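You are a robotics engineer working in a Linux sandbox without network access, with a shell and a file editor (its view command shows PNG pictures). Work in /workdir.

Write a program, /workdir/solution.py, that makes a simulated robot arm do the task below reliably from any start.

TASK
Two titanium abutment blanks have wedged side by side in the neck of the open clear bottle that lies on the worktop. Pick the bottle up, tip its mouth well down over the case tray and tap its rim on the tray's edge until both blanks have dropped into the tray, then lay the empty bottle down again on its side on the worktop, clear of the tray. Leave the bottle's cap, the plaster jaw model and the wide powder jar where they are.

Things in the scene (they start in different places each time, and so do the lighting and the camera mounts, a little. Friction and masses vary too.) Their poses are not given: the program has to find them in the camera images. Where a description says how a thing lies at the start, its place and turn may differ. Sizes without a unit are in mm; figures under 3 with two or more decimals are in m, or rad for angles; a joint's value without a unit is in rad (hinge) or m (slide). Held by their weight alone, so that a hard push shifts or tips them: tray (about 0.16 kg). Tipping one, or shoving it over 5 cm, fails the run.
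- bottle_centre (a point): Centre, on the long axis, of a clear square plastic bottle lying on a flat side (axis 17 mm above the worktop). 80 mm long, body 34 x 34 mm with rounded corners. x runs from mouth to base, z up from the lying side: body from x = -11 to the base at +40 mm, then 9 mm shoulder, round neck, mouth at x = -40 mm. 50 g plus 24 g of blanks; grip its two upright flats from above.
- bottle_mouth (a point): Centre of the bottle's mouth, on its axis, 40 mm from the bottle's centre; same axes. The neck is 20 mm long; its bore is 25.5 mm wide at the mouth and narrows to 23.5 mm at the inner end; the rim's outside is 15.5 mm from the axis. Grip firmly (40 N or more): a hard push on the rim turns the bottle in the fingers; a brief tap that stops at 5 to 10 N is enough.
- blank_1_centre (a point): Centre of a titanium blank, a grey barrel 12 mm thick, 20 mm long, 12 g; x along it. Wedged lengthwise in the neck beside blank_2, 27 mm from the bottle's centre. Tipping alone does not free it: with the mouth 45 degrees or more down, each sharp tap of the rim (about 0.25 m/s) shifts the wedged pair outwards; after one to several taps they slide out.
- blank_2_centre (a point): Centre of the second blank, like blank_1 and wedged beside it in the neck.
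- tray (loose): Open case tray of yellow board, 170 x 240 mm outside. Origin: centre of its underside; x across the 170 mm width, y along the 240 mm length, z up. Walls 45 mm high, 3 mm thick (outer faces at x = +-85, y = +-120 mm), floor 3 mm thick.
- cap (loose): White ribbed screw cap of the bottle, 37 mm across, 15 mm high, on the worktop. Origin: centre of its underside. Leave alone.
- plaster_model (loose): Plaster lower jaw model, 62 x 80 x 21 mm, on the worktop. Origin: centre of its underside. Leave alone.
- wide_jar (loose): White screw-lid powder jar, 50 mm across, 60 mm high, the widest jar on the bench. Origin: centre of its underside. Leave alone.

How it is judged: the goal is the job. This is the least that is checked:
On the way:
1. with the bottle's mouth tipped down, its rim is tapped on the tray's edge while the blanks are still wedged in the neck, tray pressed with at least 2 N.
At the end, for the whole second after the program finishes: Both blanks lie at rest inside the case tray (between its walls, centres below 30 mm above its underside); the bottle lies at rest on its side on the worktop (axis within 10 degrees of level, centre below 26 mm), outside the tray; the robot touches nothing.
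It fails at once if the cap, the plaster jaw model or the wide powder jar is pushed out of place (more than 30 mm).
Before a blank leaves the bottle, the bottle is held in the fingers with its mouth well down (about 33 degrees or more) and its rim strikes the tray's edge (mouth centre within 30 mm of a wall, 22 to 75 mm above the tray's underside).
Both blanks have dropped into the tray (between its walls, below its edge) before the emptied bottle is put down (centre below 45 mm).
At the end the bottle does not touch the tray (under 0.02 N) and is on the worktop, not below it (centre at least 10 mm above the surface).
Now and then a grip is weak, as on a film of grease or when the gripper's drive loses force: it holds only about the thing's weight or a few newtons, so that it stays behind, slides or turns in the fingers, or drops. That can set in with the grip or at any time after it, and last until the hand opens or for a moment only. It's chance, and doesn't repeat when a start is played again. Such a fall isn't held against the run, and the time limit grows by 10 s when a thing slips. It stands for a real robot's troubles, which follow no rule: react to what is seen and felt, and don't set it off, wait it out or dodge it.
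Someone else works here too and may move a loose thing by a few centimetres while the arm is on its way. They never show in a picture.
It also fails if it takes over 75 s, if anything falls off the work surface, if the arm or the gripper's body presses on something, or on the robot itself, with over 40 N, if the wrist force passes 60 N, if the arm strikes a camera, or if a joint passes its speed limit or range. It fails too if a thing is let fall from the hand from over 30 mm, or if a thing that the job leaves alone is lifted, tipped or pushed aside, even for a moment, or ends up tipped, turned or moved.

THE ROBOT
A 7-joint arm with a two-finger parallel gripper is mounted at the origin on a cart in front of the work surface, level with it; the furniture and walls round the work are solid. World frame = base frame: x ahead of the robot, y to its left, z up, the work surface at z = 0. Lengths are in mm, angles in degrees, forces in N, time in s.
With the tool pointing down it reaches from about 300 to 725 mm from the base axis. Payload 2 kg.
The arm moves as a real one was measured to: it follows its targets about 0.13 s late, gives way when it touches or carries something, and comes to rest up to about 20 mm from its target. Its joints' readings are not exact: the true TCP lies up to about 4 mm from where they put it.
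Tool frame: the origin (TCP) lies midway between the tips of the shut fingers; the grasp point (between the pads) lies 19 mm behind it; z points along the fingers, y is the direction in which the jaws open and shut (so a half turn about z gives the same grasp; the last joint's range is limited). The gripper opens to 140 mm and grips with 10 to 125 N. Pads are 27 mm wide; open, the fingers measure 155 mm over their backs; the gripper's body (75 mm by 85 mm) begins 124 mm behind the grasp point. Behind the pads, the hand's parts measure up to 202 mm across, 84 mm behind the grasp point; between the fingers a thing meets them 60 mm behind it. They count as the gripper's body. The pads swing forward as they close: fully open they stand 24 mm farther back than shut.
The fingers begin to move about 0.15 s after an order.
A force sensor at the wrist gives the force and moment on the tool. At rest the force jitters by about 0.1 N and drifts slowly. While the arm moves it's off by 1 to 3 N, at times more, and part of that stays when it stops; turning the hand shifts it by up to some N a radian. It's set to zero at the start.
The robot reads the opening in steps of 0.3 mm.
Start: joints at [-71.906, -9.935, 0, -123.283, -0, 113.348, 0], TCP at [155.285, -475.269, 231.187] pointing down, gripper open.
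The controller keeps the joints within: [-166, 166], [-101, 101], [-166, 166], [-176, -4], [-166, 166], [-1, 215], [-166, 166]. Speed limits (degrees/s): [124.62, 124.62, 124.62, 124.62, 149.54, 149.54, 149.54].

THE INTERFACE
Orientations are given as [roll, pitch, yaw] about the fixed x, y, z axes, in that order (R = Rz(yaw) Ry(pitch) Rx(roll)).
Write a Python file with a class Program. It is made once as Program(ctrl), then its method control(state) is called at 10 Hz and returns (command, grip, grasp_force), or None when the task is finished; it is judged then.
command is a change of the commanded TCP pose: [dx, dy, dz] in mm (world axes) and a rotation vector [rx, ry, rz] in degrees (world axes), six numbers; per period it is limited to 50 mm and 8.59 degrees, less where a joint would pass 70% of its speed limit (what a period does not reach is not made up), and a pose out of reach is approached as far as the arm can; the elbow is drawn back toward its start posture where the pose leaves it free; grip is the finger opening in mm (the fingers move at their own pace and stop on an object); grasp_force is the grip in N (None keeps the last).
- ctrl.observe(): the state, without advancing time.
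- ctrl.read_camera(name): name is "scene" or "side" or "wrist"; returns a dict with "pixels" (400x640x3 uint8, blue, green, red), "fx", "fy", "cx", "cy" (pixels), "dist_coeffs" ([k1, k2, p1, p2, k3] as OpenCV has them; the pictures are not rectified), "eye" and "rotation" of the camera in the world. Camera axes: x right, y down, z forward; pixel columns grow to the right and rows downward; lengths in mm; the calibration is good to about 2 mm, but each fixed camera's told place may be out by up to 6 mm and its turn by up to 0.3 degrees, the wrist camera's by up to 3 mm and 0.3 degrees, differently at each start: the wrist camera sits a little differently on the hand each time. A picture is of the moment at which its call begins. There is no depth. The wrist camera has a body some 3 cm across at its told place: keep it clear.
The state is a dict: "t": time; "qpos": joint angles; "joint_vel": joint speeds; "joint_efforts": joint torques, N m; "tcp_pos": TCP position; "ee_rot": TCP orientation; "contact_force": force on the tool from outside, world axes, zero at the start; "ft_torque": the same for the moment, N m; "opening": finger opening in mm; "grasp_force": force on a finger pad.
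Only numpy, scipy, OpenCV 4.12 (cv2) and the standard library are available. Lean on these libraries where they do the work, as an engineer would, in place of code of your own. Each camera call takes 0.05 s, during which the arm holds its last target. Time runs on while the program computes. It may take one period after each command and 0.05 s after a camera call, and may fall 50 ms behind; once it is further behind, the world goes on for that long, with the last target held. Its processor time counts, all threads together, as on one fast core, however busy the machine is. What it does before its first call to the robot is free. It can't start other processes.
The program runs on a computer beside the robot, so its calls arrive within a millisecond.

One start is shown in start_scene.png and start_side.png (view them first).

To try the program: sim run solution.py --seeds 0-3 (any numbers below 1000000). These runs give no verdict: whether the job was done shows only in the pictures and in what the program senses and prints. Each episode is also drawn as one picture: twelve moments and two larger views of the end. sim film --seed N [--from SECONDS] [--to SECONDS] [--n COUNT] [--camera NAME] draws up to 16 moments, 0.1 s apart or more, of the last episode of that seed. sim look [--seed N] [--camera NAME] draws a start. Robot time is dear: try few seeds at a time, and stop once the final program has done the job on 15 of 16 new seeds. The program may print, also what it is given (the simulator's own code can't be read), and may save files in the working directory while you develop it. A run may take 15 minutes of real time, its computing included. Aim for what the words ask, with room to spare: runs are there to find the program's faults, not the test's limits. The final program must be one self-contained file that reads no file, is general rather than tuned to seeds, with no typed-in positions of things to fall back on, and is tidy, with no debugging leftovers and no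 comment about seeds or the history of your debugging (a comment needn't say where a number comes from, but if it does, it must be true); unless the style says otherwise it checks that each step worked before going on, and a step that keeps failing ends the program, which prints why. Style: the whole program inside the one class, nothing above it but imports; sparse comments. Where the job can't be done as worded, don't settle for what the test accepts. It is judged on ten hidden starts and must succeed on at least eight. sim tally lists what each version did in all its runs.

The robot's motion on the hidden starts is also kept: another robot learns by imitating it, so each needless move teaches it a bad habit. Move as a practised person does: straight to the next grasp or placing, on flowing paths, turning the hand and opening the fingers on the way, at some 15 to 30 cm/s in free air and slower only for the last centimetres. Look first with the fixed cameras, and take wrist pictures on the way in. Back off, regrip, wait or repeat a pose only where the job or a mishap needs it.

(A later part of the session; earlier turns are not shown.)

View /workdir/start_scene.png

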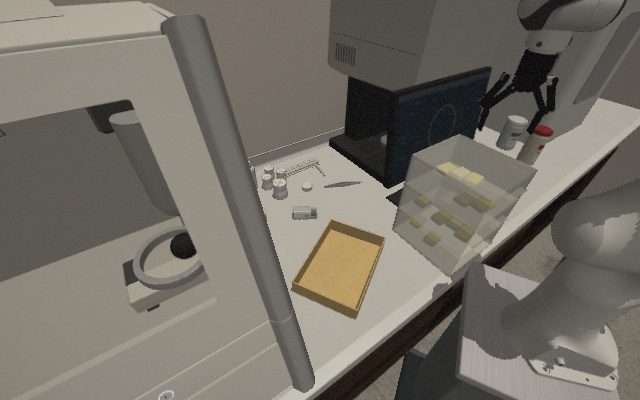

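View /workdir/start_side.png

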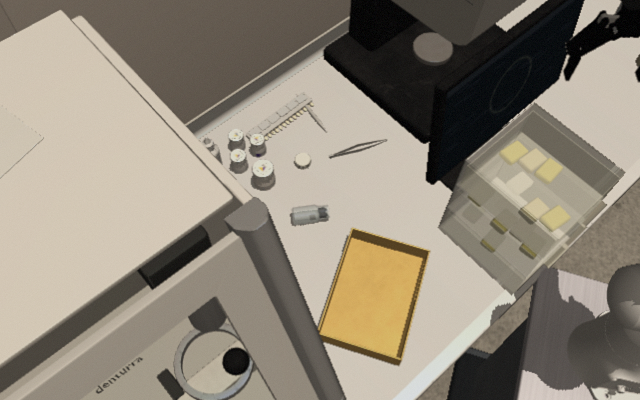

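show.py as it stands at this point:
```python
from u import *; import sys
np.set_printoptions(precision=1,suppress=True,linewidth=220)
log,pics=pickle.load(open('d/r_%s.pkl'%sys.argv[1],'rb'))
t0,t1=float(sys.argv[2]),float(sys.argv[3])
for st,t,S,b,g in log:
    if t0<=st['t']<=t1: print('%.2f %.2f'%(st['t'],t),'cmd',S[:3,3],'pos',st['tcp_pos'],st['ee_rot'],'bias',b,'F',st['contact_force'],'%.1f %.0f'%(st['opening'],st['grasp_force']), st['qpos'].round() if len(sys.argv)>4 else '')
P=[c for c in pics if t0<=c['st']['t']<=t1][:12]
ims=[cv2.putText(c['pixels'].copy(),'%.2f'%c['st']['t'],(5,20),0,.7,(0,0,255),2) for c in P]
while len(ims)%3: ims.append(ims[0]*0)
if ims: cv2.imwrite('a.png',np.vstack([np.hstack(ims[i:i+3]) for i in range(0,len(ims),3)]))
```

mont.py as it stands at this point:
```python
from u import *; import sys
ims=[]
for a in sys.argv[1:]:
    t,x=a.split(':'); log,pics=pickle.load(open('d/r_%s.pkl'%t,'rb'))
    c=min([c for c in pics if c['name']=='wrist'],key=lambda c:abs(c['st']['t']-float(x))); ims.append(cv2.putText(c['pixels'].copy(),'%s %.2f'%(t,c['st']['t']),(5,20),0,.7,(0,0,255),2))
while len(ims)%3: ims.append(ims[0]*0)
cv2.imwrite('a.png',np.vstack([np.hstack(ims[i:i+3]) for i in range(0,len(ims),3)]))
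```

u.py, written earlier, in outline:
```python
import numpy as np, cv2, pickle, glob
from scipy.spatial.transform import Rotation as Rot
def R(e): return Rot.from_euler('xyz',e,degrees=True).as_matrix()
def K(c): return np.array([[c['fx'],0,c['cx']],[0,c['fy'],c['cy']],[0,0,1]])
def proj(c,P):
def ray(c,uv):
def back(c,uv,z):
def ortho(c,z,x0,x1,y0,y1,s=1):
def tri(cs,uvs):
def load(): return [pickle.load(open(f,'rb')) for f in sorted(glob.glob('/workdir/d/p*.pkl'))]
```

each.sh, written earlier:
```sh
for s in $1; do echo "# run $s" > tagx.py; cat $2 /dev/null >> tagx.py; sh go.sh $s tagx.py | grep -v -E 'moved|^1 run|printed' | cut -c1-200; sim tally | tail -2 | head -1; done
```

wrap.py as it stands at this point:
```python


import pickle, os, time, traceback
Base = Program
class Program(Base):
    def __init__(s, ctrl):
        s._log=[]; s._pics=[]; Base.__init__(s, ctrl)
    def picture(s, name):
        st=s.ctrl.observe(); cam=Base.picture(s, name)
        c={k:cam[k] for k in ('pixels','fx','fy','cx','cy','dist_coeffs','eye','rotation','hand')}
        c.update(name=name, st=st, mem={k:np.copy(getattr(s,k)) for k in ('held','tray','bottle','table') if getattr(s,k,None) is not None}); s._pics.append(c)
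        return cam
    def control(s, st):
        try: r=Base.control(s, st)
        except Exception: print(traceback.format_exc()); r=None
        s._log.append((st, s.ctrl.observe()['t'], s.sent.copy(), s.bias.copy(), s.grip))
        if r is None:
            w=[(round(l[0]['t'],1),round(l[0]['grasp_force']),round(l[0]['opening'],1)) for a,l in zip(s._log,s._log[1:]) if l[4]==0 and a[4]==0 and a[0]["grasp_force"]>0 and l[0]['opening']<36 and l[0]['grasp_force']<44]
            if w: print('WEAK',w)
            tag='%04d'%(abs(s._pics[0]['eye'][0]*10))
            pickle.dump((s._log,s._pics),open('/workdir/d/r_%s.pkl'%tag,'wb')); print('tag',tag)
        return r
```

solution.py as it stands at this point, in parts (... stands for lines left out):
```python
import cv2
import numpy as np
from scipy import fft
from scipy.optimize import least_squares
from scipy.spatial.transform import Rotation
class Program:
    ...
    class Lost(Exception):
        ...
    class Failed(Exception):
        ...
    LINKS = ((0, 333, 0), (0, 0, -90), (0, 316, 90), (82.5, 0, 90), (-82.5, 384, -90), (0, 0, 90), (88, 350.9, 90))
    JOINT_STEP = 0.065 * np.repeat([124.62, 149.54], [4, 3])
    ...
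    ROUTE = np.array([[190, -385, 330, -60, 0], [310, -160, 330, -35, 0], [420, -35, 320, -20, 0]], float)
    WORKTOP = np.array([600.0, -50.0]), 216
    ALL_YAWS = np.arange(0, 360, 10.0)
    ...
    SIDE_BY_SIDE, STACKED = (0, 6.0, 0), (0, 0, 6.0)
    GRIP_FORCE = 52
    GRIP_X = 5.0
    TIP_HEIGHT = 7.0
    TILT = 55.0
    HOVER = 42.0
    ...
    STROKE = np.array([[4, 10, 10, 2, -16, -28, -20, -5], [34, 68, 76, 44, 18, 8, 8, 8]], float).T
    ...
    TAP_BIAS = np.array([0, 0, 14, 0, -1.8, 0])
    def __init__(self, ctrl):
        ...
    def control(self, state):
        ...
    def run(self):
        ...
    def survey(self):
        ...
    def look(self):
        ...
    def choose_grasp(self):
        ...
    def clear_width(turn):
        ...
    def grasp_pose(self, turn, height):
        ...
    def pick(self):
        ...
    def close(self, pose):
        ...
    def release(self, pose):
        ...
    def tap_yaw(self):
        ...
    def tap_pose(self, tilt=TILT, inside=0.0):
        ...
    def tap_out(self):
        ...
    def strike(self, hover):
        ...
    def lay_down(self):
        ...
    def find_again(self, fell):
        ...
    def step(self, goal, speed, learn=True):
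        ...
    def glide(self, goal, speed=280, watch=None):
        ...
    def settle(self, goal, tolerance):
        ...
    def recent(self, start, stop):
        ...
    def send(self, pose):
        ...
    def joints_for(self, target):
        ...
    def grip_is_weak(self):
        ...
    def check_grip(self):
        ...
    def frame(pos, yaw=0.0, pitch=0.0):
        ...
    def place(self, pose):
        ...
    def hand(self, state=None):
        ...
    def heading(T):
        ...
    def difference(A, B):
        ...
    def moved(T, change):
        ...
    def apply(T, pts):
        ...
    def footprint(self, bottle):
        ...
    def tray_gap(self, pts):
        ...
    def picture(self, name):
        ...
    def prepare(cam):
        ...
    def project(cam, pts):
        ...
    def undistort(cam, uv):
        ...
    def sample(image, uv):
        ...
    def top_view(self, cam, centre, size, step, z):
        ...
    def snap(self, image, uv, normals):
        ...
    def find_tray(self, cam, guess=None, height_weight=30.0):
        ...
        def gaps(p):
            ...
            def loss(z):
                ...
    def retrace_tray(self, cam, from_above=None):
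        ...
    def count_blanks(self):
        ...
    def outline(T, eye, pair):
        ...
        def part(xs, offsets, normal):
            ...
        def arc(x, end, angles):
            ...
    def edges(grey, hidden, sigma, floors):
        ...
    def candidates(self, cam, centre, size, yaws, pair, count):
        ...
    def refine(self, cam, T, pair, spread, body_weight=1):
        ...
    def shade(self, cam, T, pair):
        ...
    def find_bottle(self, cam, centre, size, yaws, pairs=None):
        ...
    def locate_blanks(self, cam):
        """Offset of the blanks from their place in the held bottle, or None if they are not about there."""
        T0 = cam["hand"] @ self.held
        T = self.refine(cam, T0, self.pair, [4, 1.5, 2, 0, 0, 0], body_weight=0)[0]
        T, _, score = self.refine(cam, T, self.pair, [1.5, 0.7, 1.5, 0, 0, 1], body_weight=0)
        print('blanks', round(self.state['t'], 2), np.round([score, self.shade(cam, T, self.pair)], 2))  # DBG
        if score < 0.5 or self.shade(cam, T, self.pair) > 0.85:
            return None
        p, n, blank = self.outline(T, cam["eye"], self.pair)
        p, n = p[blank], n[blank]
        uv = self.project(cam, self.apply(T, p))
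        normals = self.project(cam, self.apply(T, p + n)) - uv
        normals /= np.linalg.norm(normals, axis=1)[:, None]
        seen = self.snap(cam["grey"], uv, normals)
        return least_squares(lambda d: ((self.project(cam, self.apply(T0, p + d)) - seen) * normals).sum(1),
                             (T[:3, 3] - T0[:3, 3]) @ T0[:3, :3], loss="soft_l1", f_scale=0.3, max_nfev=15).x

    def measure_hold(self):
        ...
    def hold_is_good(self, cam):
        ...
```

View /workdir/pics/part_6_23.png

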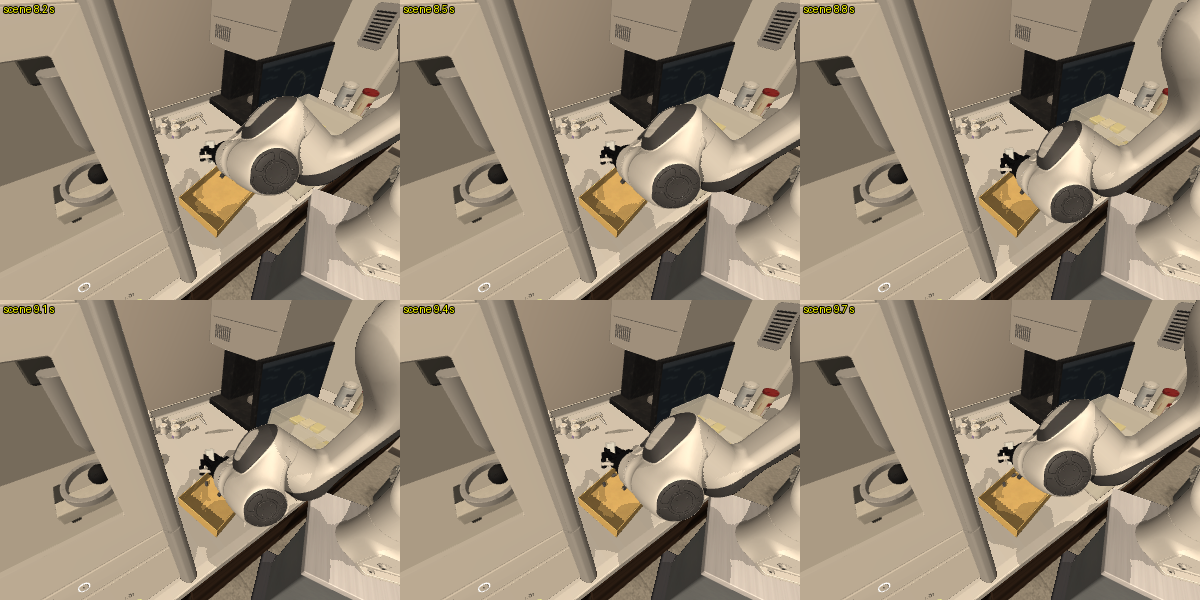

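```bash
cd /workdir && sed -i 's/TILT = 55.0/TILT = 64.0/' solution.py && sed -i "s/grep -v -E 'moved|/grep -v -E '^    moved|/" each.sh && sh each.sh "11 22 23"; python3 show.py 4278 8 10.4 q | cut -c1-250
```

```text
seed 11: ran (50.67 s, 0.47 s of it while the program computed)
  peaks (forces smoothed over 0.04 s; joint_speed as a share of its limit): {'wrist_N': 4.61, 'joint_speed': 0.66}
    held [-9.   1.4  8.7] [ 0.51430672 -0.05267866 -1.23079823]
    throttle 7.2 1.06
    throttle 7.2 1.16
    throttle 7.3 1.22
    throttle 7.5 1.2
    throttle 7.5 1.08
    throttle 9.6 1.09
    throttle 9.7 1.11
    held [-4.3  0.8 10.6] [ 0.28978429  0.14647037 -1.25381699]
    throttle 16.0 1.09
    throttle 16.1 1.21
    throttle 16.2 1.28
    throttle 16.3 1.27
    throttle 16.4 1.15
    throttle 18.4 1.1
    throttle 18.5 1.14
    throttle 18.6 1.07
    held [-3.5  0.9 10.9] [ 0.31950737  0.0878646  -1.29159281]
    throttle 24.9 1.09
    throttle 25.1 1.22
    throttle 25.1 1.29
    throttle 25.2 1.28
    throttle 25.4 1.15
    throttle 27.4 1.11
    throttle 27.4 1.15
    throttle 27.6 1.08
    held [-3.   0.6 11. ] [ 0.13701928  0.15258352 -1.86594739]
    throttle 34.0 1.09
    throttle 34.1 1.21
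    throttle 34.2 1.28
    throttle 34.3 1.27
    throttle 34.4 1.15
    throttle 36.4 1.11
    throttle 36.5 1.15
    throttle 36.6 1.08
    held [-2.9  0.7 11.1] [ 0.34809273  0.0301996  -2.26010293]
    throttle 43.0 1.09
    throttle 43.1 1.22
    throttle 43.2 1.29
    throttle 43.3 1.27
    throttle 43.4 1.15
    throttle 45.4 1.11
    throttle 45.5 1.15
    throttle 45.6 1.09
    Stopped: the bottle is not empty and laid down after five grasps
    WEAK [(23.6, 0, 34.4), (32.5, 2, 34.4), (41.5, 2, 34.4)]
    tag 4267
version 18, dev.py: 1 runs, on seeds 11; peak wrist force 5 N, highest fall 1 mm, largest shift of a thing to be left alone 0 mm
seed 22: ran (50.44 s, 0.49 s of it while the program computed)
  peaks (forces smoothed over 0.04 s; joint_speed as a share of its limit): {'wrist_N': 6.23, 'joint_speed': 0.65}
    held [-5.3  1.   7.8] [ 0.10178483  0.07603679 -2.72911315]
    held [-3.3  0.4 11. ] [ 0.20180384  0.07695322 -3.70610175]
    held [-2.6  0.  11.9] [ 0.31983993  0.19929785 -4.20831106]
    held [-2.9 -0.4 12. ] [ 0.65105487  0.63574823 -3.94529413]
    held [-2.9  0.  12. ] [ 1.00502733  0.27199515 -5.0293164 ]
    Stopped: the bottle is not empty and laid down after five grasps
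    tag 4278
version 19, dev.py: 1 runs, on seeds 22; peak wrist force 6 N, highest fall 1 mm, largest shift of a thing to be left alone 0 mm
seed 23: ran (15.63 s, 0.13 s of it while the program computed)
  peaks (forces smoothed over 0.04 s; joint_speed as a share of its limit): {'wrist_N': 8.83, 'joint_speed': 0.58}; upsets: ['tray was moved 27 mm at 2.9 s']
    held [-9.6  0.8  7.2] [ 0.86409976  0.13884352 -3.12641074]
    TAP 9.48 True -0.0/17.2/-0 2.6/-0.9/6 5.1/0.4/-2 -0.4/8.2/-1 -6.7/23.5/1 -7.5/38.5/1 [454.5  47.2  -1.4 -16.7]
    Done: both blanks are in the tray and the empty bottle lies beside it.
    tag 4344
version 20, dev.py: 1 runs, on seeds 23; peak wrist force 9 N, highest fall 32 mm, largest shift of a thing to be left alone 0 mm
8.08 8.08 cmd [548.5  -2.9 139.9] pos [548.3  -7.7 125.4] [-179.7  -50.3  -42.2] bias [-0.1  0.  13.9  0.  -1.8  0. ] F [-0.8 -0.3  0.9] 31.9 52 [  -1.   -6.   17. -150.  -85.  140.  131.]
8.18 8.23 cmd [547.9  -2.1 141.4] pos [546.5  -8.1 131.3] [-179.6  -54.2  -42.5] bias [-0.1  0.  13.9  0.  -1.8  0. ] F [ 0.1  0.3 -0.2] 31.9 52 [   0.   -6.   19. -151.  -88.  136.  135.]
8.33 8.33 cmd [547.3  -1.9 142.4] pos [543.6  -5.2 135.9] [-179.4  -58.5  -42.7] bias [-0.1  0.  13.9  0.  -1.8  0. ] F [ 0.4  0.2 -1. ] 31.9 52 [   3.   -5.   20. -151.  -91.  131.  141.]
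8.43 8.43 cmd [546.8  -2.  142.9] pos [543.2  -4.9 138.2] [-179.3  -60.9  -42.9] bias [-0.1  0.  13.9  0.  -1.8  0. ] F [ 0.1 -0.2 -0.7] 31.9 52 [   4.   -4.   20. -152.  -92.  128.  143.]
8.53 8.53 cmd [546.5  -2.2 143. ] pos [542.8  -4.9 138.8] [-179.3  -62.6  -43. ] bias [-0.   0.  14.   0.  -1.8  0. ] F [ 0.2 -1.  -0.8] 31.9 52 [   5.   -3.   20. -152.  -93.  125.  145.]
8.63 8.68 cmd [548.9  -1.9 139.7] pos [542.3  -4.  137.8] [-179.4  -63.5  -42.9] bias [ 1.6  0.4 11.4  0.1 -1.6  0.1] F [ 0.4 -0.  -0. ] 31.9 52 [   6.   -2.   20. -152.  -94.  124.  146.]
8.78 8.78 cmd [552.3  -1.7 135.7] pos [541.5  -2.6 136.3] [-179.6  -63.7  -42.7] bias [ 3.2  0.5  9.1  0.  -1.6  0.2] F [-0.1 -0.2 -0.4] 31.9 52 [   6.   -1.   20. -152.  -94.  123.  147.]
8.88 8.88 cmd [556.8  -1.1 130.8] pos [541.7  -4.3 135.8] [-179.5  -63.6  -43. ] bias [ 4.8  1.2  7.   0.  -1.5  0.4] F [ 0.4 -1.2  0.5] 31.9 52 [   7.   -1.   20. -152.  -94.  124.  147.]
8.98 8.98 cmd [562.1  -0.4 126. ] pos [542.8  -4.8 131.8] [-178.6  -62.5  -43.8] bias [ 6.4  1.9  5.7 -0.  -1.3  0.5] F [ 1.8 -1.2 -0.8] 31.9 52 [   7.   -1.   19. -152.  -94.  125.  147.]
9.08 9.08 cmd [566.6  -0.2 122.4] pos [547.1  -3.3 125.9] [-178.6  -60.3  -43.3] bias [ 7.2  2.1  5.6 -0.1 -1.2  0.6] F [ 0.1 -1.1 -1. ] 31.9 52 [   7.   -1.   17. -151.  -94.  128.  145.]
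9.18 9.18 cmd [570.3  -0.4 119.4] pos [553.   -1.7 120.3] [-179.   -57.3  -42.4] bias [ 7.2  2.   6.1 -0.3 -1.1  0.5] F [ 0.1  1.3 -0.2] 31.9 52 [   7.   -1.   15. -150.  -93.  132.  142.]
9.28 9.28 cmd [573.7  -0.6 116.7] pos [558.   -1.5 115.7] [-179.7  -53.7  -41.9] bias [ 6.9  1.8  6.9 -0.3 -1.1  0.4] F [ 0.2 -0.6 -0.2] 31.9 52 [   7.   -1.   12. -148.  -90.  136.  137.]
9.38 9.38 cmd [576.9  -0.7 113.9] pos [562.6  -1.9 112.7] [179.9 -50.1 -41.7] bias [ 6.4  1.7  7.6 -0.4 -1.2  0.4] F [ 0.8 -0.7  0.6] 31.9 52 [   6.   -1.   11. -147.  -87.  139.  132.]
9.48 9.48 cmd [580.   -0.7 110.7] pos [566.4  -2.4 110.8] [179.7 -46.6 -41.8] bias [ 5.9  1.7  8.  -0.4 -1.3  0.4] F [ 2.  -0.   0.1] 31.9 52 [   5.   -1.    9. -145.  -82.  142.  126.]
9.58 9.58 cmd [583.4  -0.6 107.1] pos [569.2  -2.8 109.5] [179.7 -43.  -41.9] bias [ 5.6  1.8  7.8 -0.4 -1.4  0.4] F [ 0.2 -1.3  0.3] 31.9 52 [   5.   -1.    8. -144.  -77.  145.  120.]
9.68 9.68 cmd [587.1  -0.5 102.9] pos [571.3  -3.3 108.7] [179.8 -39.5 -42. ] bias [ 5.6  2.   7.1 -0.4 -1.4  0.4] F [ 0.7  0.3 -0.5] 31.9 52 [   4.   -1.    6. -143.  -70.  148.  113.]
9.78 9.78 cmd [591.2  -0.3  98.1] pos [572.9  -3.5 107.8] [179.8 -36.  -42.1] bias [ 6.1  2.2  5.8 -0.4 -1.5  0.5] F [ 0.4 -1.4 -0.1] 31.9 52 [   4.   -1.    5. -142.  -64.  149.  105.]
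9.88 9.88 cmd [595.8  -0.1  93. ] pos [574.7  -3.4 105.8] [179.9 -32.4 -42.1] bias [ 6.9  2.4  4.2 -0.4 -1.5  0.5] F [ 0.3 -0.7  0.7] 31.9 52 [   3.   -1.    4. -141.  -56.  150.   97.]
9.98 9.98 cmd [600.6  -0.   87.9] pos [577.   -3.1 102.2] [179.9 -28.8 -42.1] bias [ 8.1  2.6  2.7 -0.4 -1.5  0.5] F [ 1.4 -0.8  0.4] 31.9 52 [   3.    0.    4. -139.  -48.  151.   89.]
10.08 10.08 cmd [605.4  -0.2  83. ] pos [580.9  -1.8  97.7] [-179.9  -25.1  -42.1] bias [ 9.2  2.4  1.3 -0.4 -1.5  0.5] F [ 2.1  0.3 -0.5] 31.9 52 [   2.    2.    4. -138.  -40.  151.   81.]
10.18 10.18 cmd [609.7  -0.8  78.5] pos [586.8  -0.2  92.6] [-179.3  -21.6  -42. ] bias [ 9.8  1.9  0.2 -0.5 -1.4  0.5] F [0.6 0.6 0.6] 31.9 52 [   1.    3.    3. -135.  -33.  150.   74.]
10.28 10.28 cmd [613.7  -1.1  74.4] pos [592.1  -1.2  87.1] [-179.2  -18.3  -42. ] bias [10.1  1.6 -0.3 -0.6 -1.3  0.4] F [ 1.1 -0.7 -0.2] 31.9 52 [   1.    6.    3. -133.  -26.  149.   67.]
10.38 10.38 cmd [617.3  -0.8  70.8] pos [596.6  -3.8  81.7] [-179.5  -14.9  -42. ] bias [10.2  1.9 -0.5 -0.7 -1.2  0.4] F [ 0.7 -0.7 -1.7] 31.9 52 [  -0.    8.    3. -129.  -20.  147.   61.]
```

```bash
cd /workdir && python3 mont.py 4278:7 4278:8.6 4267:8.7 4344:8.5 4344:8.9 4551:8.9; cat > t8.py <<'E'
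from u import *; from solution import Program; import sys
V=Program(None)
for f in sorted(glob.glob('d/r_*.pkl')):
    if len(sys.argv)>1 and f[4:8] not in sys.argv: continue
    log,pics=pickle.load(open(f,'rb')); print(f)
    for c in [c for c in pics if c['name']=='wrist' and 'held' in c['mem'] and c['st']['opening']<36][:6]:
        V.state=c['st']; V.prepare(c); V.held=c['mem']['held']; print('  tilt %.0f'%c['st']['ee_rot'][1],end=' '); V.locate_blanks(c)
E
python3 t8.py
```

View /workdir/a.png

```text
d/r_4211.pkl
  tilt -3 blanks 5.5 [0.9  0.61]
  tilt -46 blanks 6.85 [0.97 0.52]
  tilt -54 blanks 7.3 [0.98 0.54]
d/r_4215.pkl
  tilt -4 blanks 6.31 [0.51 0.52]
  tilt -0 blanks 10.27 [0.5  0.64]
  tilt -6 blanks 11.32 [0.47 0.62]
  tilt -47 blanks 12.67 [0.32 0.96]
d/r_4233.pkl
  tilt -7 blanks 6.65 [0.89 0.57]
  tilt -47 blanks 8.0 [0.96 0.5 ]
  tilt -54 blanks 8.45 [0.95 0.58]
  tilt -56 blanks 9.3 [0.29 0.84]
d/r_4243.pkl
  tilt -3 blanks 6.1 [0.1  0.74]
d/r_4265.pkl
  tilt -9 blanks 6.38 [0.89 0.6 ]
  tilt -47 blanks 7.63 [0.97 0.53]
  tilt -55 blanks 8.28 [0.94 0.57]
  tilt -56 blanks 9.13 [0.26 1.08]
d/r_4267.pkl
  tilt -8 blanks 6.6 [0.96 0.46]
  tilt -54 blanks 8.05 [0.85 0.54]
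  tilt -63 blanks 8.5 [0.62 0.92]
  tilt 0 blanks 14.73 [0.95 0.53]
  tilt -4 blanks 15.48 [0.97 0.46]
  tilt -54 blanks 16.93 [0.88 0.54]
d/r_4278.pkl
  tilt -10 blanks 6.73 [0.93 0.49]
  tilt -54 blanks 8.18 [0.96 0.55]
  tilt -63 blanks 8.63 [0.88 1.04]
  tilt 0 blanks 14.83 [0.92 0.62]
  tilt -4 blanks 15.58 [0.95 0.59]
  tilt -54 blanks 17.03 [0.96 0.57]
d/r_4281.pkl
  tilt -5 blanks 6.16 [0.92 0.59]
  tilt -46 blanks 7.51 [0.97 0.57]
  tilt 1 blanks 12.81 [0.93 0.65]
  tilt -2 blanks 13.46 [0.94 0.64]
  tilt -46 blanks 14.81 [0.97 0.57]
  tilt -54 blanks 15.26 [0.97 0.61]
d/r_4292.pkl
  tilt -8 blanks 6.47 [0.92 0.62]
  tilt -46 blanks 7.72 [0.97 0.56]
  tilt -54 blanks 8.17 [0.97 0.6 ]
  tilt -56 blanks 9.02 [0.31 0.95]
d/r_4315.pkl
  tilt -9 blanks 6.2 [0.95 0.5 ]
  tilt -47 blanks 7.45 [0.97 0.55]
  tilt -54 blanks 7.9 [0.97 0.58]
  tilt -57 blanks 8.75 [0.33 1.02]
d/r_4344.pkl
  tilt -8 blanks 6.73 [0.97 0.43]
  tilt -54 blanks 8.18 [0.97 0.53]
  tilt -63 blanks 8.63 [0.93 0.79]
  tilt -66 blanks 9.48 [0.17 1.39]
d/r_4361.pkl
  tilt -7 blanks 6.17 [0.91 0.58]
  tilt -46 blanks 7.42 [0.97 0.56]
  tilt -54 blanks 7.87 [0.96 0.63]
  tilt -57 blanks 8.72 [0.22 1.05]
d/r_4391.pkl
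  tilt -6 blanks 6.42 [0.89 0.64]
  tilt -22 blanks 7.07 [0.06 1.  ]
d/r_4398.pkl
  tilt -10 blanks 6.83 [0.95 0.48]
  tilt -46 blanks 8.08 [0.96 0.51]
  tilt -54 blanks 8.53 [0.96 0.54]
  tilt -57 blanks 9.38 [0.27 0.97]
d/r_4399.pkl
  tilt -8 blanks 6.15 [0.94 0.52]
  tilt -47 blanks 7.4 [0.97 0.55]
  tilt -55 blanks 7.85 [0.96 0.54]
  tilt -57 blanks 8.7 [0.53 1.05]
d/r_4441.pkl
  tilt -3 blanks 6.1 [0.97 0.44]
  tilt -46 blanks 7.45 [0.97 0.5 ]
d/r_4444.pkl
  tilt -8 blanks 6.27 [0.93 0.6 ]
  tilt -47 blanks 7.52 [0.97 0.54]
  tilt -54 blanks 7.97 [0.97 0.54]
  tilt -57 blanks 8.82 [0.49 1.3 ]
d/r_4486.pkl
  tilt -7 blanks 5.97 [0.92 0.6 ]
  tilt -46 blanks 7.22 [0.97 0.58]
  tilt -54 blanks 7.67 [0.97 0.66]
  tilt -57 blanks 8.53 [0.37 1.04]
d/r_4500.pkl
  tilt -3 blanks 5.66 [0.94 0.63]
  tilt -26 blanks 6.41 [0.61 1.  ]
d/r_4540.pkl
  tilt -9 blanks 6.53 [0.91 0.57]
  tilt -46 blanks 7.78 [0.96 0.6 ]
  tilt -54 blanks 8.23 [0.95 0.6 ]
  tilt -56 blanks 9.08 [0.35 1.07]
d/r_4543.pkl
  tilt -8 blanks 6.16 [0.93 0.53]
  tilt -46 blanks 7.41 [0.96 0.6 ]
  tilt -54 blanks 7.86 [0.96 0.63]
  tilt -56 blanks 8.71 [0.3  1.05]
d/r_4551.pkl
  tilt -9 blanks 7.1 [0.9  0.53]
  tilt -47 blanks 8.35 [0.97 0.59]
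  tilt -54 blanks 8.8 [0.94 0.67]
  tilt -57 blanks 9.65 [0.19 1.27]
```

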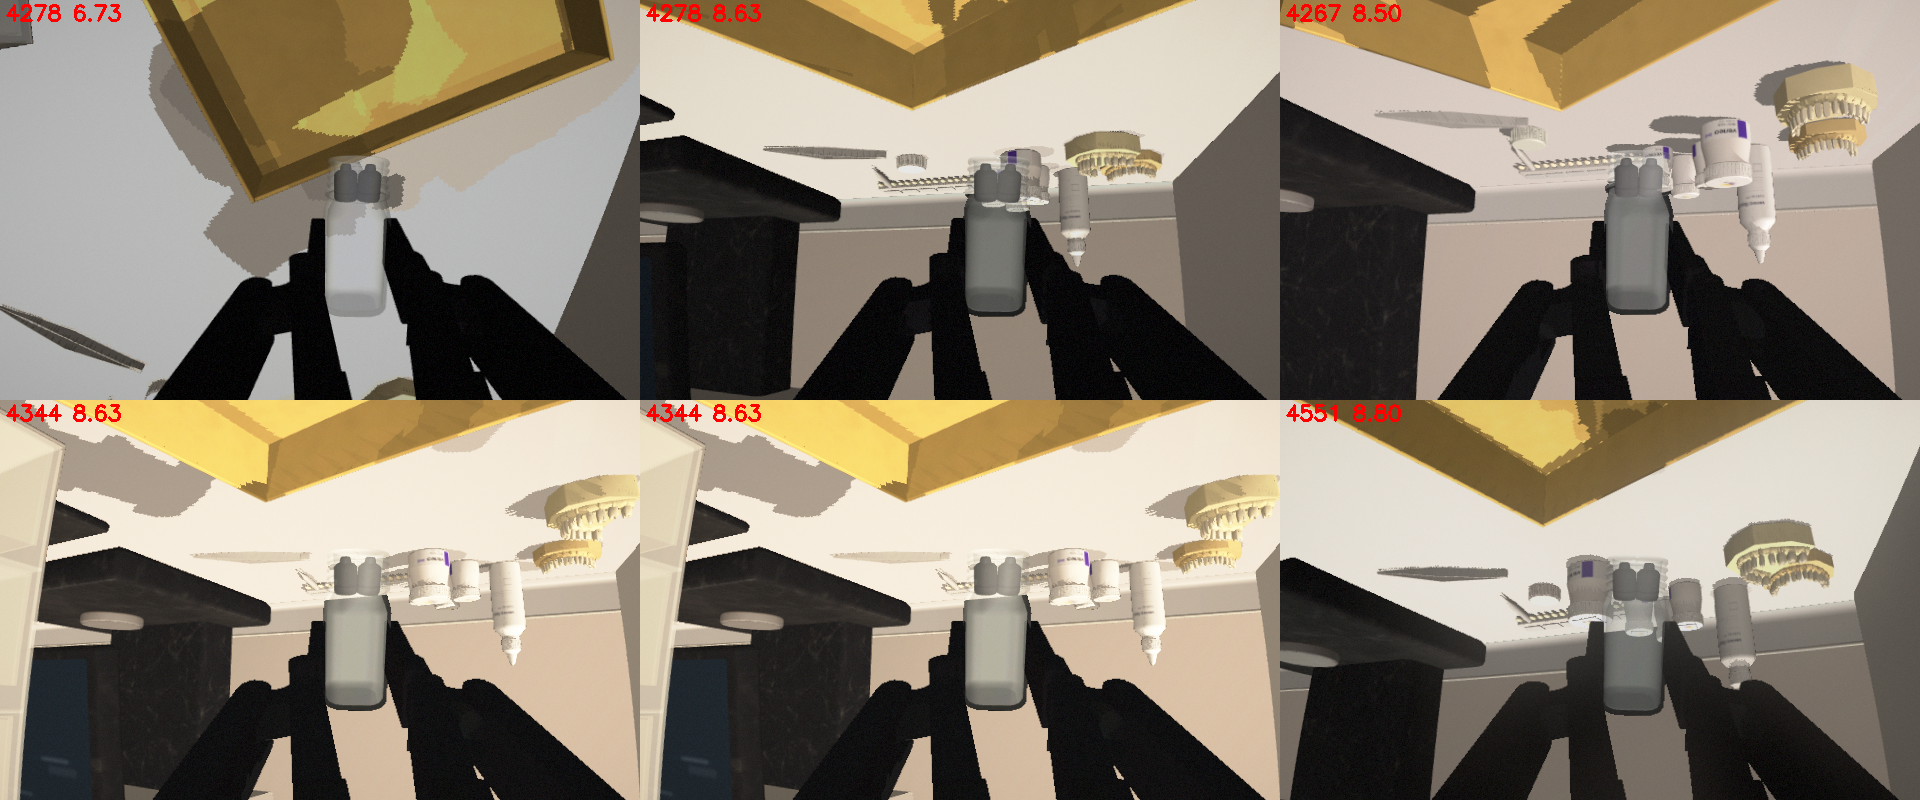

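```bash
cd /workdir && python3 - <<'E'
s=open('solution.py').read()
def R(a,b):
    global s
    assert s.count(a)==1,a
    s=s.replace(a,b)
R("TILT = 64.0","TILT = 55.0")
R("if score < 0.5 or self.shade(cam, T, self.pair) > 0.85:","if score < (0.5 if self.shade(cam, T, self.pair) < 0.85 else 0.75):")
open('solution.py','w').write(s)
E
sed -i 's/a\[0\]\["grasp_force"\]>0/a[0]["grasp_force"]>20/' wrap.py
sh each.sh "11 24 25 26"; python3 show.py 4267 4.4 14 | cut -c1-170
```

```text
seed 11: ran (15.08 s, 0.08 s of it while the program computed)
  peaks (forces smoothed over 0.04 s; joint_speed as a share of its limit): {'wrist_N': 10.53, 'joint_speed': 0.65}
    held [-8.9  1.5  8.5] [ 0.28623276 -0.05111424 -0.56002597]
    throttle 7.3 1.14
    throttle 7.4 1.19
    throttle 7.5 1.16
    TAP 9.23 True 1.8/13.1/-1 2.9/-0.9/5 5.9/1.1/-1 2.8/9.9/-1 -2.5/25.3/-0 -4.7/39.4/1 [515.3 -50.5  -3.4   5.9]
    Done: both blanks are in the tray and the empty bottle lies beside it.
    tag 4267
version 21, dev.py: 1 runs, on seeds 11; peak wrist force 10 N, highest fall 28 mm, largest shift of a thing to be left alone 0 mm
seed 24: ran (14.48 s, 0.08 s of it while the program computed)
  peaks (forces smoothed over 0.04 s; joint_speed as a share of its limit): {'wrist_N': 11.96, 'joint_speed': 0.64}; upsets: ['tray was moved 35 mm at 2.8 s']
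    held [-5.1 -2.5  7.4] [ 0.08637795  0.21232409 -3.05328174]
    TAP 8.53 True 3.0/21.0/2 -1.3/-2.6/27 3.0/-1.2/-3 -2.2/5.0/-3 -6.5/20.5/-1 -5.9/37.1/-0 [431.9 -13.2  -5.    5.6]
    Done: both blanks are in the tray and the empty bottle lies beside it.
    WEAK [(5.3, 15, 33.3)]
    tag 4535
version 22, dev.py: 1 runs, on seeds 24; peak wrist force 12 N, highest fall 19 mm, largest shift of a thing to be left alone 0 mm
seed 25: ran (14.88 s, 0.08 s of it while the program computed)
  peaks (forces smoothed over 0.04 s; joint_speed as a share of its limit): {'wrist_N': 10.97, 'joint_speed': 0.66}
    held [-4.  -2.   6.8] [ 0.10900442 -0.1071962  -2.69750224]
    throttle 6.3 1.11
    throttle 6.4 1.21
    throttle 6.5 1.21
    throttle 6.6 1.07
    TAP 9.03 True 0.6/17.1/-2 2.6/-0.5/10 5.5/1.2/-2 0.1/9.2/-2 -5.5/24.6/1 -6.2/39.4/-0 [462.1  22.8  -2.7  -9.2]
    Done: both blanks are in the tray and the empty bottle lies beside it.
    tag 4235
version 23, dev.py: 1 runs, on seeds 25; peak wrist force 11 N, highest fall 30 mm, largest shift of a thing to be left alone 0 mm
seed 26: ran (14.47 s, 0.07 s of it while the program computed)
  peaks (forces smoothed over 0.04 s; joint_speed as a share of its limit): {'wrist_N': 11.26, 'joint_speed': 0.56}
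    held [-7.9 -0.   7.3] [-0.76409426 -0.03104659  2.86150033]
    TAP 8.62 True 1.7/16.1/-0 3.2/0.2/5 5.8/1.6/-1 0.6/9.1/-1 -4.8/24.1/-0 -5.6/38.8/1 [ 4.707e+02  4.110e+01 -4.800e+00  3.000e-01]
    Done: both blanks are in the tray and the empty bottle lies beside it.
    tag 4357
version 24, dev.py: 1 runs, on seeds 26; peak wrist force 11 N, highest fall 32 mm, largest shift of a thing to be left alone 0 mm
4.43 4.43 cmd [ 671.8 -215.2    8. ] pos [ 667.5 -207.3   17.3] [-178.9    0.6  -24.9] bias [ 3.8 -3.   5.4 -0.8 -0.2 -0.6] F [ 1.3  0.9 -0.6] 50.1 0 
4.53 4.53 cmd [ 671.9 -216.1    7. ] pos [ 668.  -208.2   10.9] [-179.1    0.5  -24.9] bias [ 4.  -3.9  5.7 -1.1 -0.2 -0.6] F [ 0.6  0.5 -0.1] 50.1 0 
4.63 4.63 cmd [ 671.9 -216.8    7. ] pos [ 668.3 -209.4    7.1] [-179.4    0.4  -24.9] bias [ 4.  -4.7  5.7 -1.2 -0.2 -0.6] F [0.3 0.4 0.2] 50.1 0 
4.73 4.73 cmd [ 671.7 -217.2    6.4] pos [ 668.6 -210.8    5.6] [-179.6    0.3  -24.8] bias [ 3.8 -5.1  5.1 -1.4 -0.3 -0.7] F [ 0.6  0.2 -0.3] 50.1 0 
4.83 4.83 cmd [ 671.4 -217.2    5.2] pos [ 669.  -212.     5.4] [-179.9    0.1  -24.8] bias [ 3.5 -5.1  4.  -1.4 -0.3 -0.7] F [ 0.7  0.5 -0.1] 50.1 0 
4.93 4.93 cmd [ 671.  -216.9    4.1] pos [ 669.2 -213.1    5.2] [179.9  -0.  -24.8] bias [ 3.1 -4.8  2.8 -1.4 -0.3 -0.7] F [0.9 0.1 0.2] 50.1 0 
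5.03 5.03 cmd [ 670.6 -216.3    2.9] pos [ 669.4 -214.     5.1] [179.7  -0.1 -24.8] bias [ 2.7 -4.2  1.6 -1.3 -0.3 -0.8] F [ 0.9 -0.1  0.2] 50.1 0 
5.13 5.13 cmd [ 670.1 -215.5    1.8] pos [ 669.4 -214.9    4.9] [179.5  -0.2 -24.8] bias [ 2.2 -3.4  0.5 -1.1 -0.3 -0.8] F [0.4 0.4 0.4] 50.1 0 
5.23 5.23 cmd [ 670.1 -215.5    1.8] pos [ 669.1 -215.4    4.3] [179.4  -0.2 -24.7] bias [ 2.2 -3.4  0.5 -1.1 -0.3 -0.8] F [0.8 0.3 0.2] 50.1 0 
5.33 5.33 cmd [ 670.1 -215.5    1.8] pos [ 668.6 -215.7    3.3] [179.2  -0.2 -24.7] bias [ 2.2 -3.4  0.5 -1.1 -0.3 -0.8] F [ 0.5  0.2 -0.2] 50.1 0 
5.43 5.43 cmd [ 670.1 -215.5    1.8] pos [ 668.1 -216.2    2.5] [179.1  -0.2 -24.7] bias [ 2.2 -3.4  0.5 -1.1 -0.3 -0.8] F [0.7 0.2 0.3] 40.7 0 
5.53 5.53 cmd [ 670.1 -215.5    1.8] pos [ 668.  -216.7    2.3] [179.   -0.2 -24.7] bias [ 2.2 -3.4  0.5 -1.1 -0.3 -0.8] F [0.8 0.6 0.5] 34.4 3 
5.63 5.68 cmd [ 670.  -213.9    5.7] pos [ 668.5 -217.1    2.9] [178.9  -0.3 -24.7] bias [ 2.1 -1.8  0.1 -0.8 -0.4 -0.9] F [0.8 0.7 0.8] 31.9 52 
5.78 5.78 cmd [ 669.8 -212.4   15.3] pos [ 668.5 -217.3    2.6] [178.8  -0.4 -24.7] bias [ 1.9 -0.3 -0.3 -0.4 -0.4 -1. ] F [ 0.4 -0.1  3.5] 31.9 52 
5.88 5.88 cmd [ 669.6 -211.2   31.5] pos [ 668.5 -217.2    2.8] [178.9  -0.4 -24.8] bias [ 1.7  0.9  0.2 -0.1 -0.4 -1. ] F [ 1.2 -0.6 -0.5] 31.9 52 
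5.98 5.98 cmd [ 669.4 -210.6   51.5] pos [ 669.6 -216.1    4.4] [179.3  -0.4 -25.2] bias [ 1.5  1.5  1.3 -0.  -0.4 -1. ] F [ 0.2 -0.  -2. ] 31.9 52 
6.08 6.08 cmd [ 667.1 -206.1   67.8] pos [ 671.4 -215.6   12.1] [179.5  -0.6 -25.4] bias [ 1.2  1.8  2.3  0.1 -0.4 -0.9] F [-0.2  0.8 -1.9] 31.9 52 
6.18 6.18 cmd [ 662.  -196.2   79.3] pos [ 672.7 -215.2   27.7] [179.7  -0.8 -25.6] bias [ 0.8  2.1  3.   0.1 -0.4 -0.9] F [ 0.2 -0.2 -1.4] 31.9 52 
6.28 6.28 cmd [ 653.9 -180.5   86.5] pos [ 675.3 -213.6   47.7] [179.9  -1.4 -25.9] bias [ 0.   2.5  3.4  0.1 -0.3 -0.9] F [ 1.2 -0.9 -1. ] 31.9 52 
6.38 6.38 cmd [ 643.4 -160.6   91. ] pos [ 677.  -208.    66.2] [-180.    -2.5  -26.9] bias [-1.2  3.   3.3  0.2 -0.2 -0.8] F [ 0.7 -2.5 -0.5] 31.9 52 
6.48 6.48 cmd [ 632.8 -141.    95.4] pos [ 675.4 -194.7   78.5] [-179.8   -3.9  -29.1] bias [-2.4  3.2  3.1  0.2 -0.1 -0.8] F [-0.2 -0.6 -0.4] 31.9 52 
6.58 6.58 cmd [ 624.1 -125.4   99. ] pos [ 671.6 -173.    84.7] [-179.3   -5.8  -32.2] bias [-3.6  3.   3.1  0.2 -0.1 -0.7] F [1.1 0.2 0.5] 31.9 52 
6.68 6.73 cmd [ 619.9 -115.4  104.7] pos [ 662.4 -149.2   87.6] [-179.4   -7.9  -35.3] bias [-2.7  2.3  5.8  0.2 -0.5 -0.5] F [ 0.9  0.7 -0.6] 31.9 52 
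6.83 6.83 cmd [ 618.1 -110.3  109. ] pos [ 643.4 -118.7   91. ] [-179.8  -10.3  -38.4] bias [-2.   1.7  7.9  0.1 -0.8 -0.4] F [-0.2  2.8 -0.7] 31.9 52 
6.93 6.93 cmd [ 618.2 -109.   112.5] pos [ 635.4 -110.7   95.2] [-179.9  -12.5  -40. ] bias [-1.5  1.3  9.4  0.1 -1.1 -0.3] F [1.3 0.4 0.3] 31.9 52 
7.03 7.03 cmd [ 618.3 -107.8  115.9] pos [ 631.  -108.9  100. ] [180.  -15.3 -41. ] bias [-1.1  1.  10.5  0.1 -1.3 -0.2] F [0.2 0.9 0.1] 31.9 52 
7.13 7.13 cmd [ 618.4 -106.5  119. ] pos [ 629.3 -110.3  104.4] [179.8 -18.6 -41.5] bias [-0.8  0.7 11.4  0.  -1.4 -0.2] F [-0.2  0.9 -0.1] 31.9 52 
7.23 7.23 cmd [ 618.4 -105.3  121.7] pos [ 629.  -112.6  108. ] [179.6 -22.4 -41.6] bias [-0.6  0.5 12.1  0.  -1.5 -0.1] F [ 0.1  0.7 -0.2] 31.9 52 
7.33 7.33 cmd [ 618.3 -104.   124.3] pos [ 628.3 -112.6  110.5] [179.4 -26.3 -41.7] bias [-0.5  0.4 12.5  0.  -1.6 -0.1] F [-0.8  0.3 -1.2] 31.9 52 
7.43 7.43 cmd [ 618.3 -102.7  126.8] pos [ 626.8 -110.6  112.1] [179.4 -29.8 -41.6] bias [-0.4  0.3 12.9  0.  -1.6 -0.1] F [-1.5  0.7 -0.8] 31.9 52 
7.53 7.53 cmd [ 618.1 -101.2  129.3] pos [ 625.1 -108.2  113.5] [179.4 -33.2 -41.6] bias [-0.3  0.2 13.2  0.  -1.7 -0.1] F [-1.3  1.1 -1.1] 31.9 52 
7.63 7.63 cmd [618.  -99.6 132.1] pos [ 624.1 -105.5  115.4] [179.6 -36.6 -41.6] bias [-0.2  0.2 13.4  0.  -1.7 -0. ] F [-1.3  1.5  0.2] 31.9 52 
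7.73 7.73 cmd [617.8 -98.1 134.6] pos [ 623.8 -101.8  116.7] [-179.8  -39.9  -41.6] bias [-0.2  0.1 13.5  0.  -1.7 -0. ] F [-0.2  1.4 -0.4] 31.9 52 
7.83 7.83 cmd [617.7 -96.8 136.7] pos [ 622.3 -101.1  117.4] [-179.6  -43.3  -41.8] bias [-0.1  0.1 13.7  0.  -1.7 -0. ] F [-0.5  1.3  0.2] 31.9 52 
7.93 7.98 cmd [617.3 -96.4 138.4] pos [ 620.7 -100.3  118.3] [-179.7  -46.7  -42. ] bias [-0.1  0.1 13.7  0.  -1.8 -0. ] F [-2.2  1.6 -1.1] 31.9 52 
8.08 8.08 cmd [617.  -96.6 139.6] pos [618.9 -96.3 119.7] [-179.6  -50.4  -42.2] bias [-0.1  0.1 13.8  0.  -1.8 -0. ] F [-1.6  1.7 -1. ] 31.9 52 
8.18 8.18 cmd [616.7 -97.1 140.3] pos [619.2 -95.5 122.3] [-179.6  -52.4  -42.3] bias [-0.   0.  13.9  0.  -1.8 -0. ] F [-0.9  1.6 -0.9] 31.9 52 
8.28 8.28 cmd [616.5 -97.6 140.6] pos [619.1 -95.8 124.1] [-179.6  -53.7  -42.4] bias [-0.   0.  13.9  0.  -1.8 -0. ] F [-0.8  0.7 -0.7] 31.9 52 
8.38 8.43 cmd [622.  -95.9 107.6] pos [618.7 -96.6 124.7] [-179.6  -54.2  -42.4] bias [-0.   0.  13.9  0.  -1.8 -0. ] F [-1.5  1.3 -0.7] 31.9 52 
8.53 8.53 cmd [628.  -95.9  73.6] pos [619.4 -97.8 125.7] [-179.4  -54.8  -42.5] bias [-0.   0.  13.9  0.  -1.8 -0. ] F [-0.9  1.3  0.5] 31.9 52 
8.63 8.63 cmd [628.  -95.9  65.6] pos [620.1 -99.  119.8] [-178.6  -55.6  -42.9] bias [-0.   0.  13.9  0.  -1.8 -0. ] F [-1.5  1.5  2.8] 31.9 52 
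8.73 8.73 cmd [620.  -95.9  97.6] pos [ 617.5 -100.6   99.2] [-178.5  -55.8  -43.2] bias [-0.   0.  13.9  0.  -1.8 -0. ] F [-1.2  1.7 -0.7] 31.9 52 
8.83 8.83 cmd [602.  -95.9 123.6] pos [ 618.8 -103.9   85.4] [-179.3  -56.5  -42.9] bias [-0.   0.  13.9  0.  -1.8 -0. ] F [-1.8 -1.6  4.6] 31.9 53 
8.93 8.93 cmd [590.  -95.9 133.6] pos [ 621.4 -101.7   87.4] [-179.1  -56.6  -43.1] bias [-0.   0.  13.9  0.  -1.8 -0. ] F [-0.6  1.1 -1.3] 31.9 52 
9.03 9.03 cmd [598.  -95.9 133.6] pos [618.2 -99.8  96.1] [-179.   -56.2  -43.2] bias [-0.   0.  13.9  0.  -1.8 -0. ] F [-1.1 -0.  -1.3] 31.9 52 
9.13 9.13 cmd [613.  -95.9 133.6] pos [612.7 -98.5 111.5] [-178.6  -56.3  -43.3] bias [-0.   0.  13.9  0.  -1.8 -0. ] F [-2.  -0.1 -0.2] 31.9 52 
9.23 9.28 cmd [619.2 -97.9 138.2] pos [610.  -97.6 125.8] [-177.9  -56.8  -43.6] bias [ 1.8  0.2 12.4  0.2 -0.9 -0.1] F [-1.9  0.5  0.7] 31.9 52 
9.38 9.38 cmd [622.7 -98.9 133.8] pos [612.2 -97.2 134.1] [-177.8  -56.9  -43.7] bias [ 3.2  0.2 10.   0.4 -0.3 -0.1] F [-1.4  1.8 -1.6] 31.9 52 
9.48 9.48 cmd [ 627.3 -100.9  128.3] pos [612.6 -96.6 133.5] [-178.7  -55.6  -43.1] bias [ 4.5 -0.2  7.8  0.5  0.2 -0.1] F [-1.5  2.  -1.6] 31.9 52 
9.58 9.58 cmd [ 632.7 -103.6  122. ] pos [614.3 -96.3 132.7] [-179.5  -53.5  -42.6] bias [ 5.7 -0.8  5.7  0.5  0.3 -0. ] F [-1.7  1.5 -0.7] 31.9 52 
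9.68 9.68 cmd [ 637.9 -106.2  115.9] pos [616.5 -97.6 130.5] [-180.   -50.6  -42.3] bias [ 6.7 -1.4  3.8  0.4  0.2  0.1] F [-0.7  1.4 -1.1] 31.9 52 
9.78 9.78 cmd [ 643.  -108.4  110.2] pos [ 619.7 -100.7  126.6] [179.7 -47.1 -42.2] bias [ 7.7 -1.5  2.2  0.2 -0.1  0.2] F [-1.8  1.1 -0.3] 31.9 52 
9.88 9.88 cmd [ 647.9 -110.1  104.7] pos [ 624.  -104.8  121.6] [179.5 -43.4 -42.2] bias [ 8.4 -1.2  1.   0.1 -0.3  0.3] F [-1.9 -0.1  0.7] 31.9 52 
9.98 9.98 cmd [ 652.7 -111.5   99.7] pos [ 628.8 -108.5  115.7] [179.4 -39.9 -42.2] bias [ 9.1 -0.6  0.1 -0.1 -0.6  0.4] F [-0.3  1.1  0.4] 31.9 52 
10.08 10.08 cmd [ 657.5 -112.8   95. ] pos [ 633.6 -111.2  109.2] [179.5 -36.4 -42.3] bias [ 9.7  0.2 -0.4 -0.2 -0.9  0.5] F [0.5 1.5 1. ] 31.9 52 
10.18 10.18 cmd [ 662.1 -114.    90.8] pos [ 638.2 -113.9  103. ] [179.5 -33.  -42.2] bias [10.1  1.1 -0.4 -0.3 -1.2  0.6] F [-0.8  0.5  0.1] 31.9 52 
10.28 10.28 cmd [ 666.4 -115.5   86.7] pos [ 644.1 -114.2   97.9] [179.9 -29.7 -42.1] bias [10.2  1.6 -0.3 -0.4 -1.3  0.6] F [-0.   0.3  0.1] 31.9 52 
10.38 10.38 cmd [ 670.3 -117.3   82.7] pos [ 650.1 -114.7   93.6] [-179.6  -26.6  -42. ] bias [10.   1.8 -0.2 -0.6 -1.4  0.6] F [-1.2  0.8 -0.3] 31.9 52 
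10.48 10.48 cmd [ 674.3 -119.1   78.7] pos [ 654.1 -116.8   89.3] [-179.6  -23.4  -41.9] bias [ 9.8  2.1 -0.  -0.6 -1.3  0.6] F [ 0.3  1.1 -0.3] 31.9 52 
10.58 10.58 cmd [ 678.5 -120.8   74.6] pos [ 657.2 -119.3   85.5] [-179.9  -20.2  -41.8] bias [ 9.8  2.4  0.1 -0.6 -1.3  0.5] F [0.5 0.4 0.2] 31.9 52 
10.68 10.68 cmd [ 682.9 -122.5   70.4] pos [ 660.  -121.7   82.1] [179.9 -16.8 -41.8] bias [10.1  2.8  0.  -0.5 -1.2  0.5] F [-0.4  1.2  1. ] 31.9 52 
10.78 10.78 cmd [ 686.9 -123.7   66.6] pos [ 663.  -123.9   78.6] [179.6 -13.4 -41.8] bias [10.6  3.3 -0.2 -0.4 -1.2  0.5] F [-1.3  0.2 -0.9] 31.9 52 
10.88 10.88 cmd [ 690.  -124.5   60.9] pos [ 666.5 -126.    75. ] [179.4  -9.9 -41.8] bias [11.2  3.7 -0.5 -0.2 -1.1  0.4] F [-0.4  0.3 -0.3] 31.9 52 
10.98 10.98 cmd [ 691.7 -124.5   52.4] pos [ 671.1 -128.2   70.9] [179.4  -6.8 -41.9] bias [11.7  4.3 -0.7  0.1 -1.1  0.4] F [ 1.5  0.2 -0.1] 31.9 52 
11.08 11.08 cmd [ 691.9 -124.    41. ] pos [ 676.6 -130.3   65.1] [179.4  -4.5 -41.9] bias [11.6  5.  -0.9  0.3 -1.   0.4] F [ 0.  -0.7  0.5] 31.9 52 
11.18 11.18 cmd [ 691.3 -123.3   29.1] pos [ 681.9 -131.6   56.1] [179.6  -3.  -41.9] bias [11.   5.6 -0.6  0.5 -0.8  0.4] F [ 0.1 -0.2  0.3] 31.9 52 
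11.28 11.28 cmd [ 690.5 -123.    20. ] pos [ 685.3 -131.1   44. ] [179.8  -2.1 -41.9] bias [10.2  5.9  0.   0.7 -0.7  0.4] F [ 1.9 -0.2  0.2] 31.9 52 
11.38 11.38 cmd [ 689.9 -122.9   13.8] pos [ 684.  -129.2   30.4] [179.7  -1.1 -41.9] bias [ 9.7  6.   1.2  0.8 -0.6  0.4] F [ 0.  -0.2 -0.3] 31.9 52 
11.48 11.48 cmd [ 689.7 -123.2   10.7] pos [ 681.6 -127.3   19. ] [179.6  -0.4 -41.9] bias [ 9.5  5.7  2.7  0.9 -0.6  0.4] F [-0.2  1.  -1.2] 31.9 52 
11.58 11.58 cmd [ 689.6 -123.8    9.1] pos [ 680.7 -125.8   11.2] [179.6   0.  -41.9] bias [ 9.4  5.1  4.3  0.9 -0.7  0.3] F [-0.  -0.1 -1.4] 31.9 52 
11.68 11.68 cmd [ 689.6 -124.8    8.9] pos [ 680.5 -124.7    6.9] [179.8   0.2 -41.9] bias [ 9.3  4.1  5.7  0.9 -0.7  0.3] F [ 0.9  0.  -1.1] 31.9 52 
11.78 11.78 cmd [ 689.5 -126.     9.2] pos [ 680.8 -124.6    5.6] [179.9   0.3 -41.9] bias [ 9.2  2.9  6.3  0.9 -0.8  0.3] F [ 0.7  0.2 -0.2] 31.9 52 
11.88 11.88 cmd [ 689.2 -126.9    9.1] pos [ 681.3 -125.6    5.8] [-179.9    0.3  -41.9] bias [ 8.9  2.   6.2  0.8 -0.9  0.3] F [ 0.5 -0.1 -0.2] 31.9 52 
11.98 11.98 cmd [ 688.7 -127.5    8.4] pos [ 681.7 -127.1    6. ] [-179.8    0.2  -42. ] bias [ 8.5  1.4  5.5  0.8 -0.9  0.3] F [ 0.7  0.5 -0.2] 31.9 52 
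12.08 12.08 cmd [ 688.3 -127.6    7.5] pos [ 681.8 -128.6    6. ] [-179.8    0.2  -42. ] bias [ 8.   1.3  4.6  0.7 -0.9  0.3] F [0.6 0.1 0.3] 31.9 52 
12.18 12.18 cmd [ 687.8 -127.3    6.6] pos [ 681.9 -129.8    6. ] [-179.8    0.1  -42. ] bias [ 7.5  1.6  3.7  0.6 -0.9  0.3] F [ 0.5  0.1 -0.3] 31.9 52 
12.28 12.28 cmd [ 687.3 -126.9    5.7] pos [ 682.  -130.4    5.9] [-179.8    0.1  -42.1] bias [ 7.   2.   2.8  0.6 -0.8  0.3] F [ 0.4 -0.3 -0.1] 31.9 52 
12.38 12.38 cmd [ 686.7 -126.4    4.8] pos [ 682.1 -130.4    5.8] [-179.8    0.   -42.1] bias [ 6.5  2.5  1.9  0.5 -0.8  0.3] F [ 0.5 -0.2 -0.2] 31.9 52 
12.48 12.48 cmd [ 686.1 -126.2    4. ] pos [ 682.3 -129.8    5.6] [-179.9   -0.   -42. ] bias [ 5.9  2.8  1.1  0.5 -0.8  0.3] F [ 0.4 -0.  -0.1] 31.9 52 
12.58 12.58 cmd [ 685.5 -126.1    3.4] pos [ 682.4 -129.1    5. ] [-179.9   -0.   -42. ] bias [ 5.2  2.8  0.5  0.5 -0.8  0.3] F [ 0.7 -0.2 -0.3] 31.9 52 
12.68 12.68 cmd [ 685.5 -126.1    3.4] pos [ 682.4 -128.6    4.2] [-180.   -0.  -42.] bias [ 5.2  2.8  0.5  0.5 -0.8  0.3] F [ 0.6 -0.3 -0.8] 31.9 52 
12.78 12.78 cmd [ 685.5 -126.1    3.4] pos [ 682.3 -128.4    3.5] [180.  -0. -42.] bias [ 5.2  2.8  0.5  0.5 -0.8  0.3] F [ 0.7  0.  -0.5] 31.9 52 
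12.88 12.88 cmd [ 685.5 -126.1    3.4] pos [ 682.3 -128.6    3. ] [180.  -0. -42.] bias [ 5.2  2.8  0.5  0.5 -0.8  0.3] F [0.7 0.1 0.1] 41.8 0 
12.98 12.98 cmd [ 684.8 -126.2    7.6] pos [ 682.4 -128.7    3. ] [-180.   -0.  -42.] bias [ 4.6  2.7  0.4  0.5 -0.7  0.3] F [0.5 0.  0. ] 50.1 0 
13.08 13.08 cmd [ 684.2 -126.2   17.6] pos [ 682.5 -128.8    2.9] [-180.   -0.  -42.] bias [ 3.9  2.7  0.4  0.5 -0.7  0.3] F [0.4 0.1 0.1] 50.1 0 
13.18 13.18 cmd [ 683.6 -126.2   34.1] pos [ 682.4 -128.9    3. ] [-180.   -0.  -42.] bias [ 3.4  2.7  1.2  0.5 -0.7  0.3] F [ 0.6  0.2 -0.2] 50.1 0 
13.28 13.28 cmd [ 683.1 -126.2   52.5] pos [ 683.7 -129.2    5.7] [-179.8   -0.2  -42. ] bias [ 2.9  2.7  2.3  0.5 -0.7  0.3] F [-0.3 -0.1 -1. ] 50.1 0 
13.38 13.38 cmd [ 683.  -126.    65.4] pos [ 686.  -129.9   15. ] [-179.6   -0.5  -42. ] bias [ 2.3  2.8  3.3  0.5 -0.6  0.3] F [ 0.5 -0.4 -1.8] 50.1 0 
13.48 13.48 cmd [ 683.  -125.8   72.3] pos [ 686.9 -130.6   31. ] [-179.6   -0.7  -42. ] bias [ 1.7  3.   3.8  0.5 -0.5  0.3] F [-0.2 -1.5  0. ] 50.1 0 
13.58 13.58 cmd [ 682.8 -125.5   73.9] pos [ 687.2 -130.8   49.2] [-179.6   -0.8  -42.1] bias [ 0.8  3.2  3.9  0.5 -0.4  0.3] F [ 0.6 -0.7  1.5] 50.1 0 
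13.68 13.78 cmd [ 682.8 -125.5   73.9] pos [ 686.9 -130.4   63.5] [-179.5   -0.9  -42.1] bias [ 0.8  3.2  3.9  0.5 -0.4  0.3] F [ 0.  -0.2  1.3] 50.1 0
```

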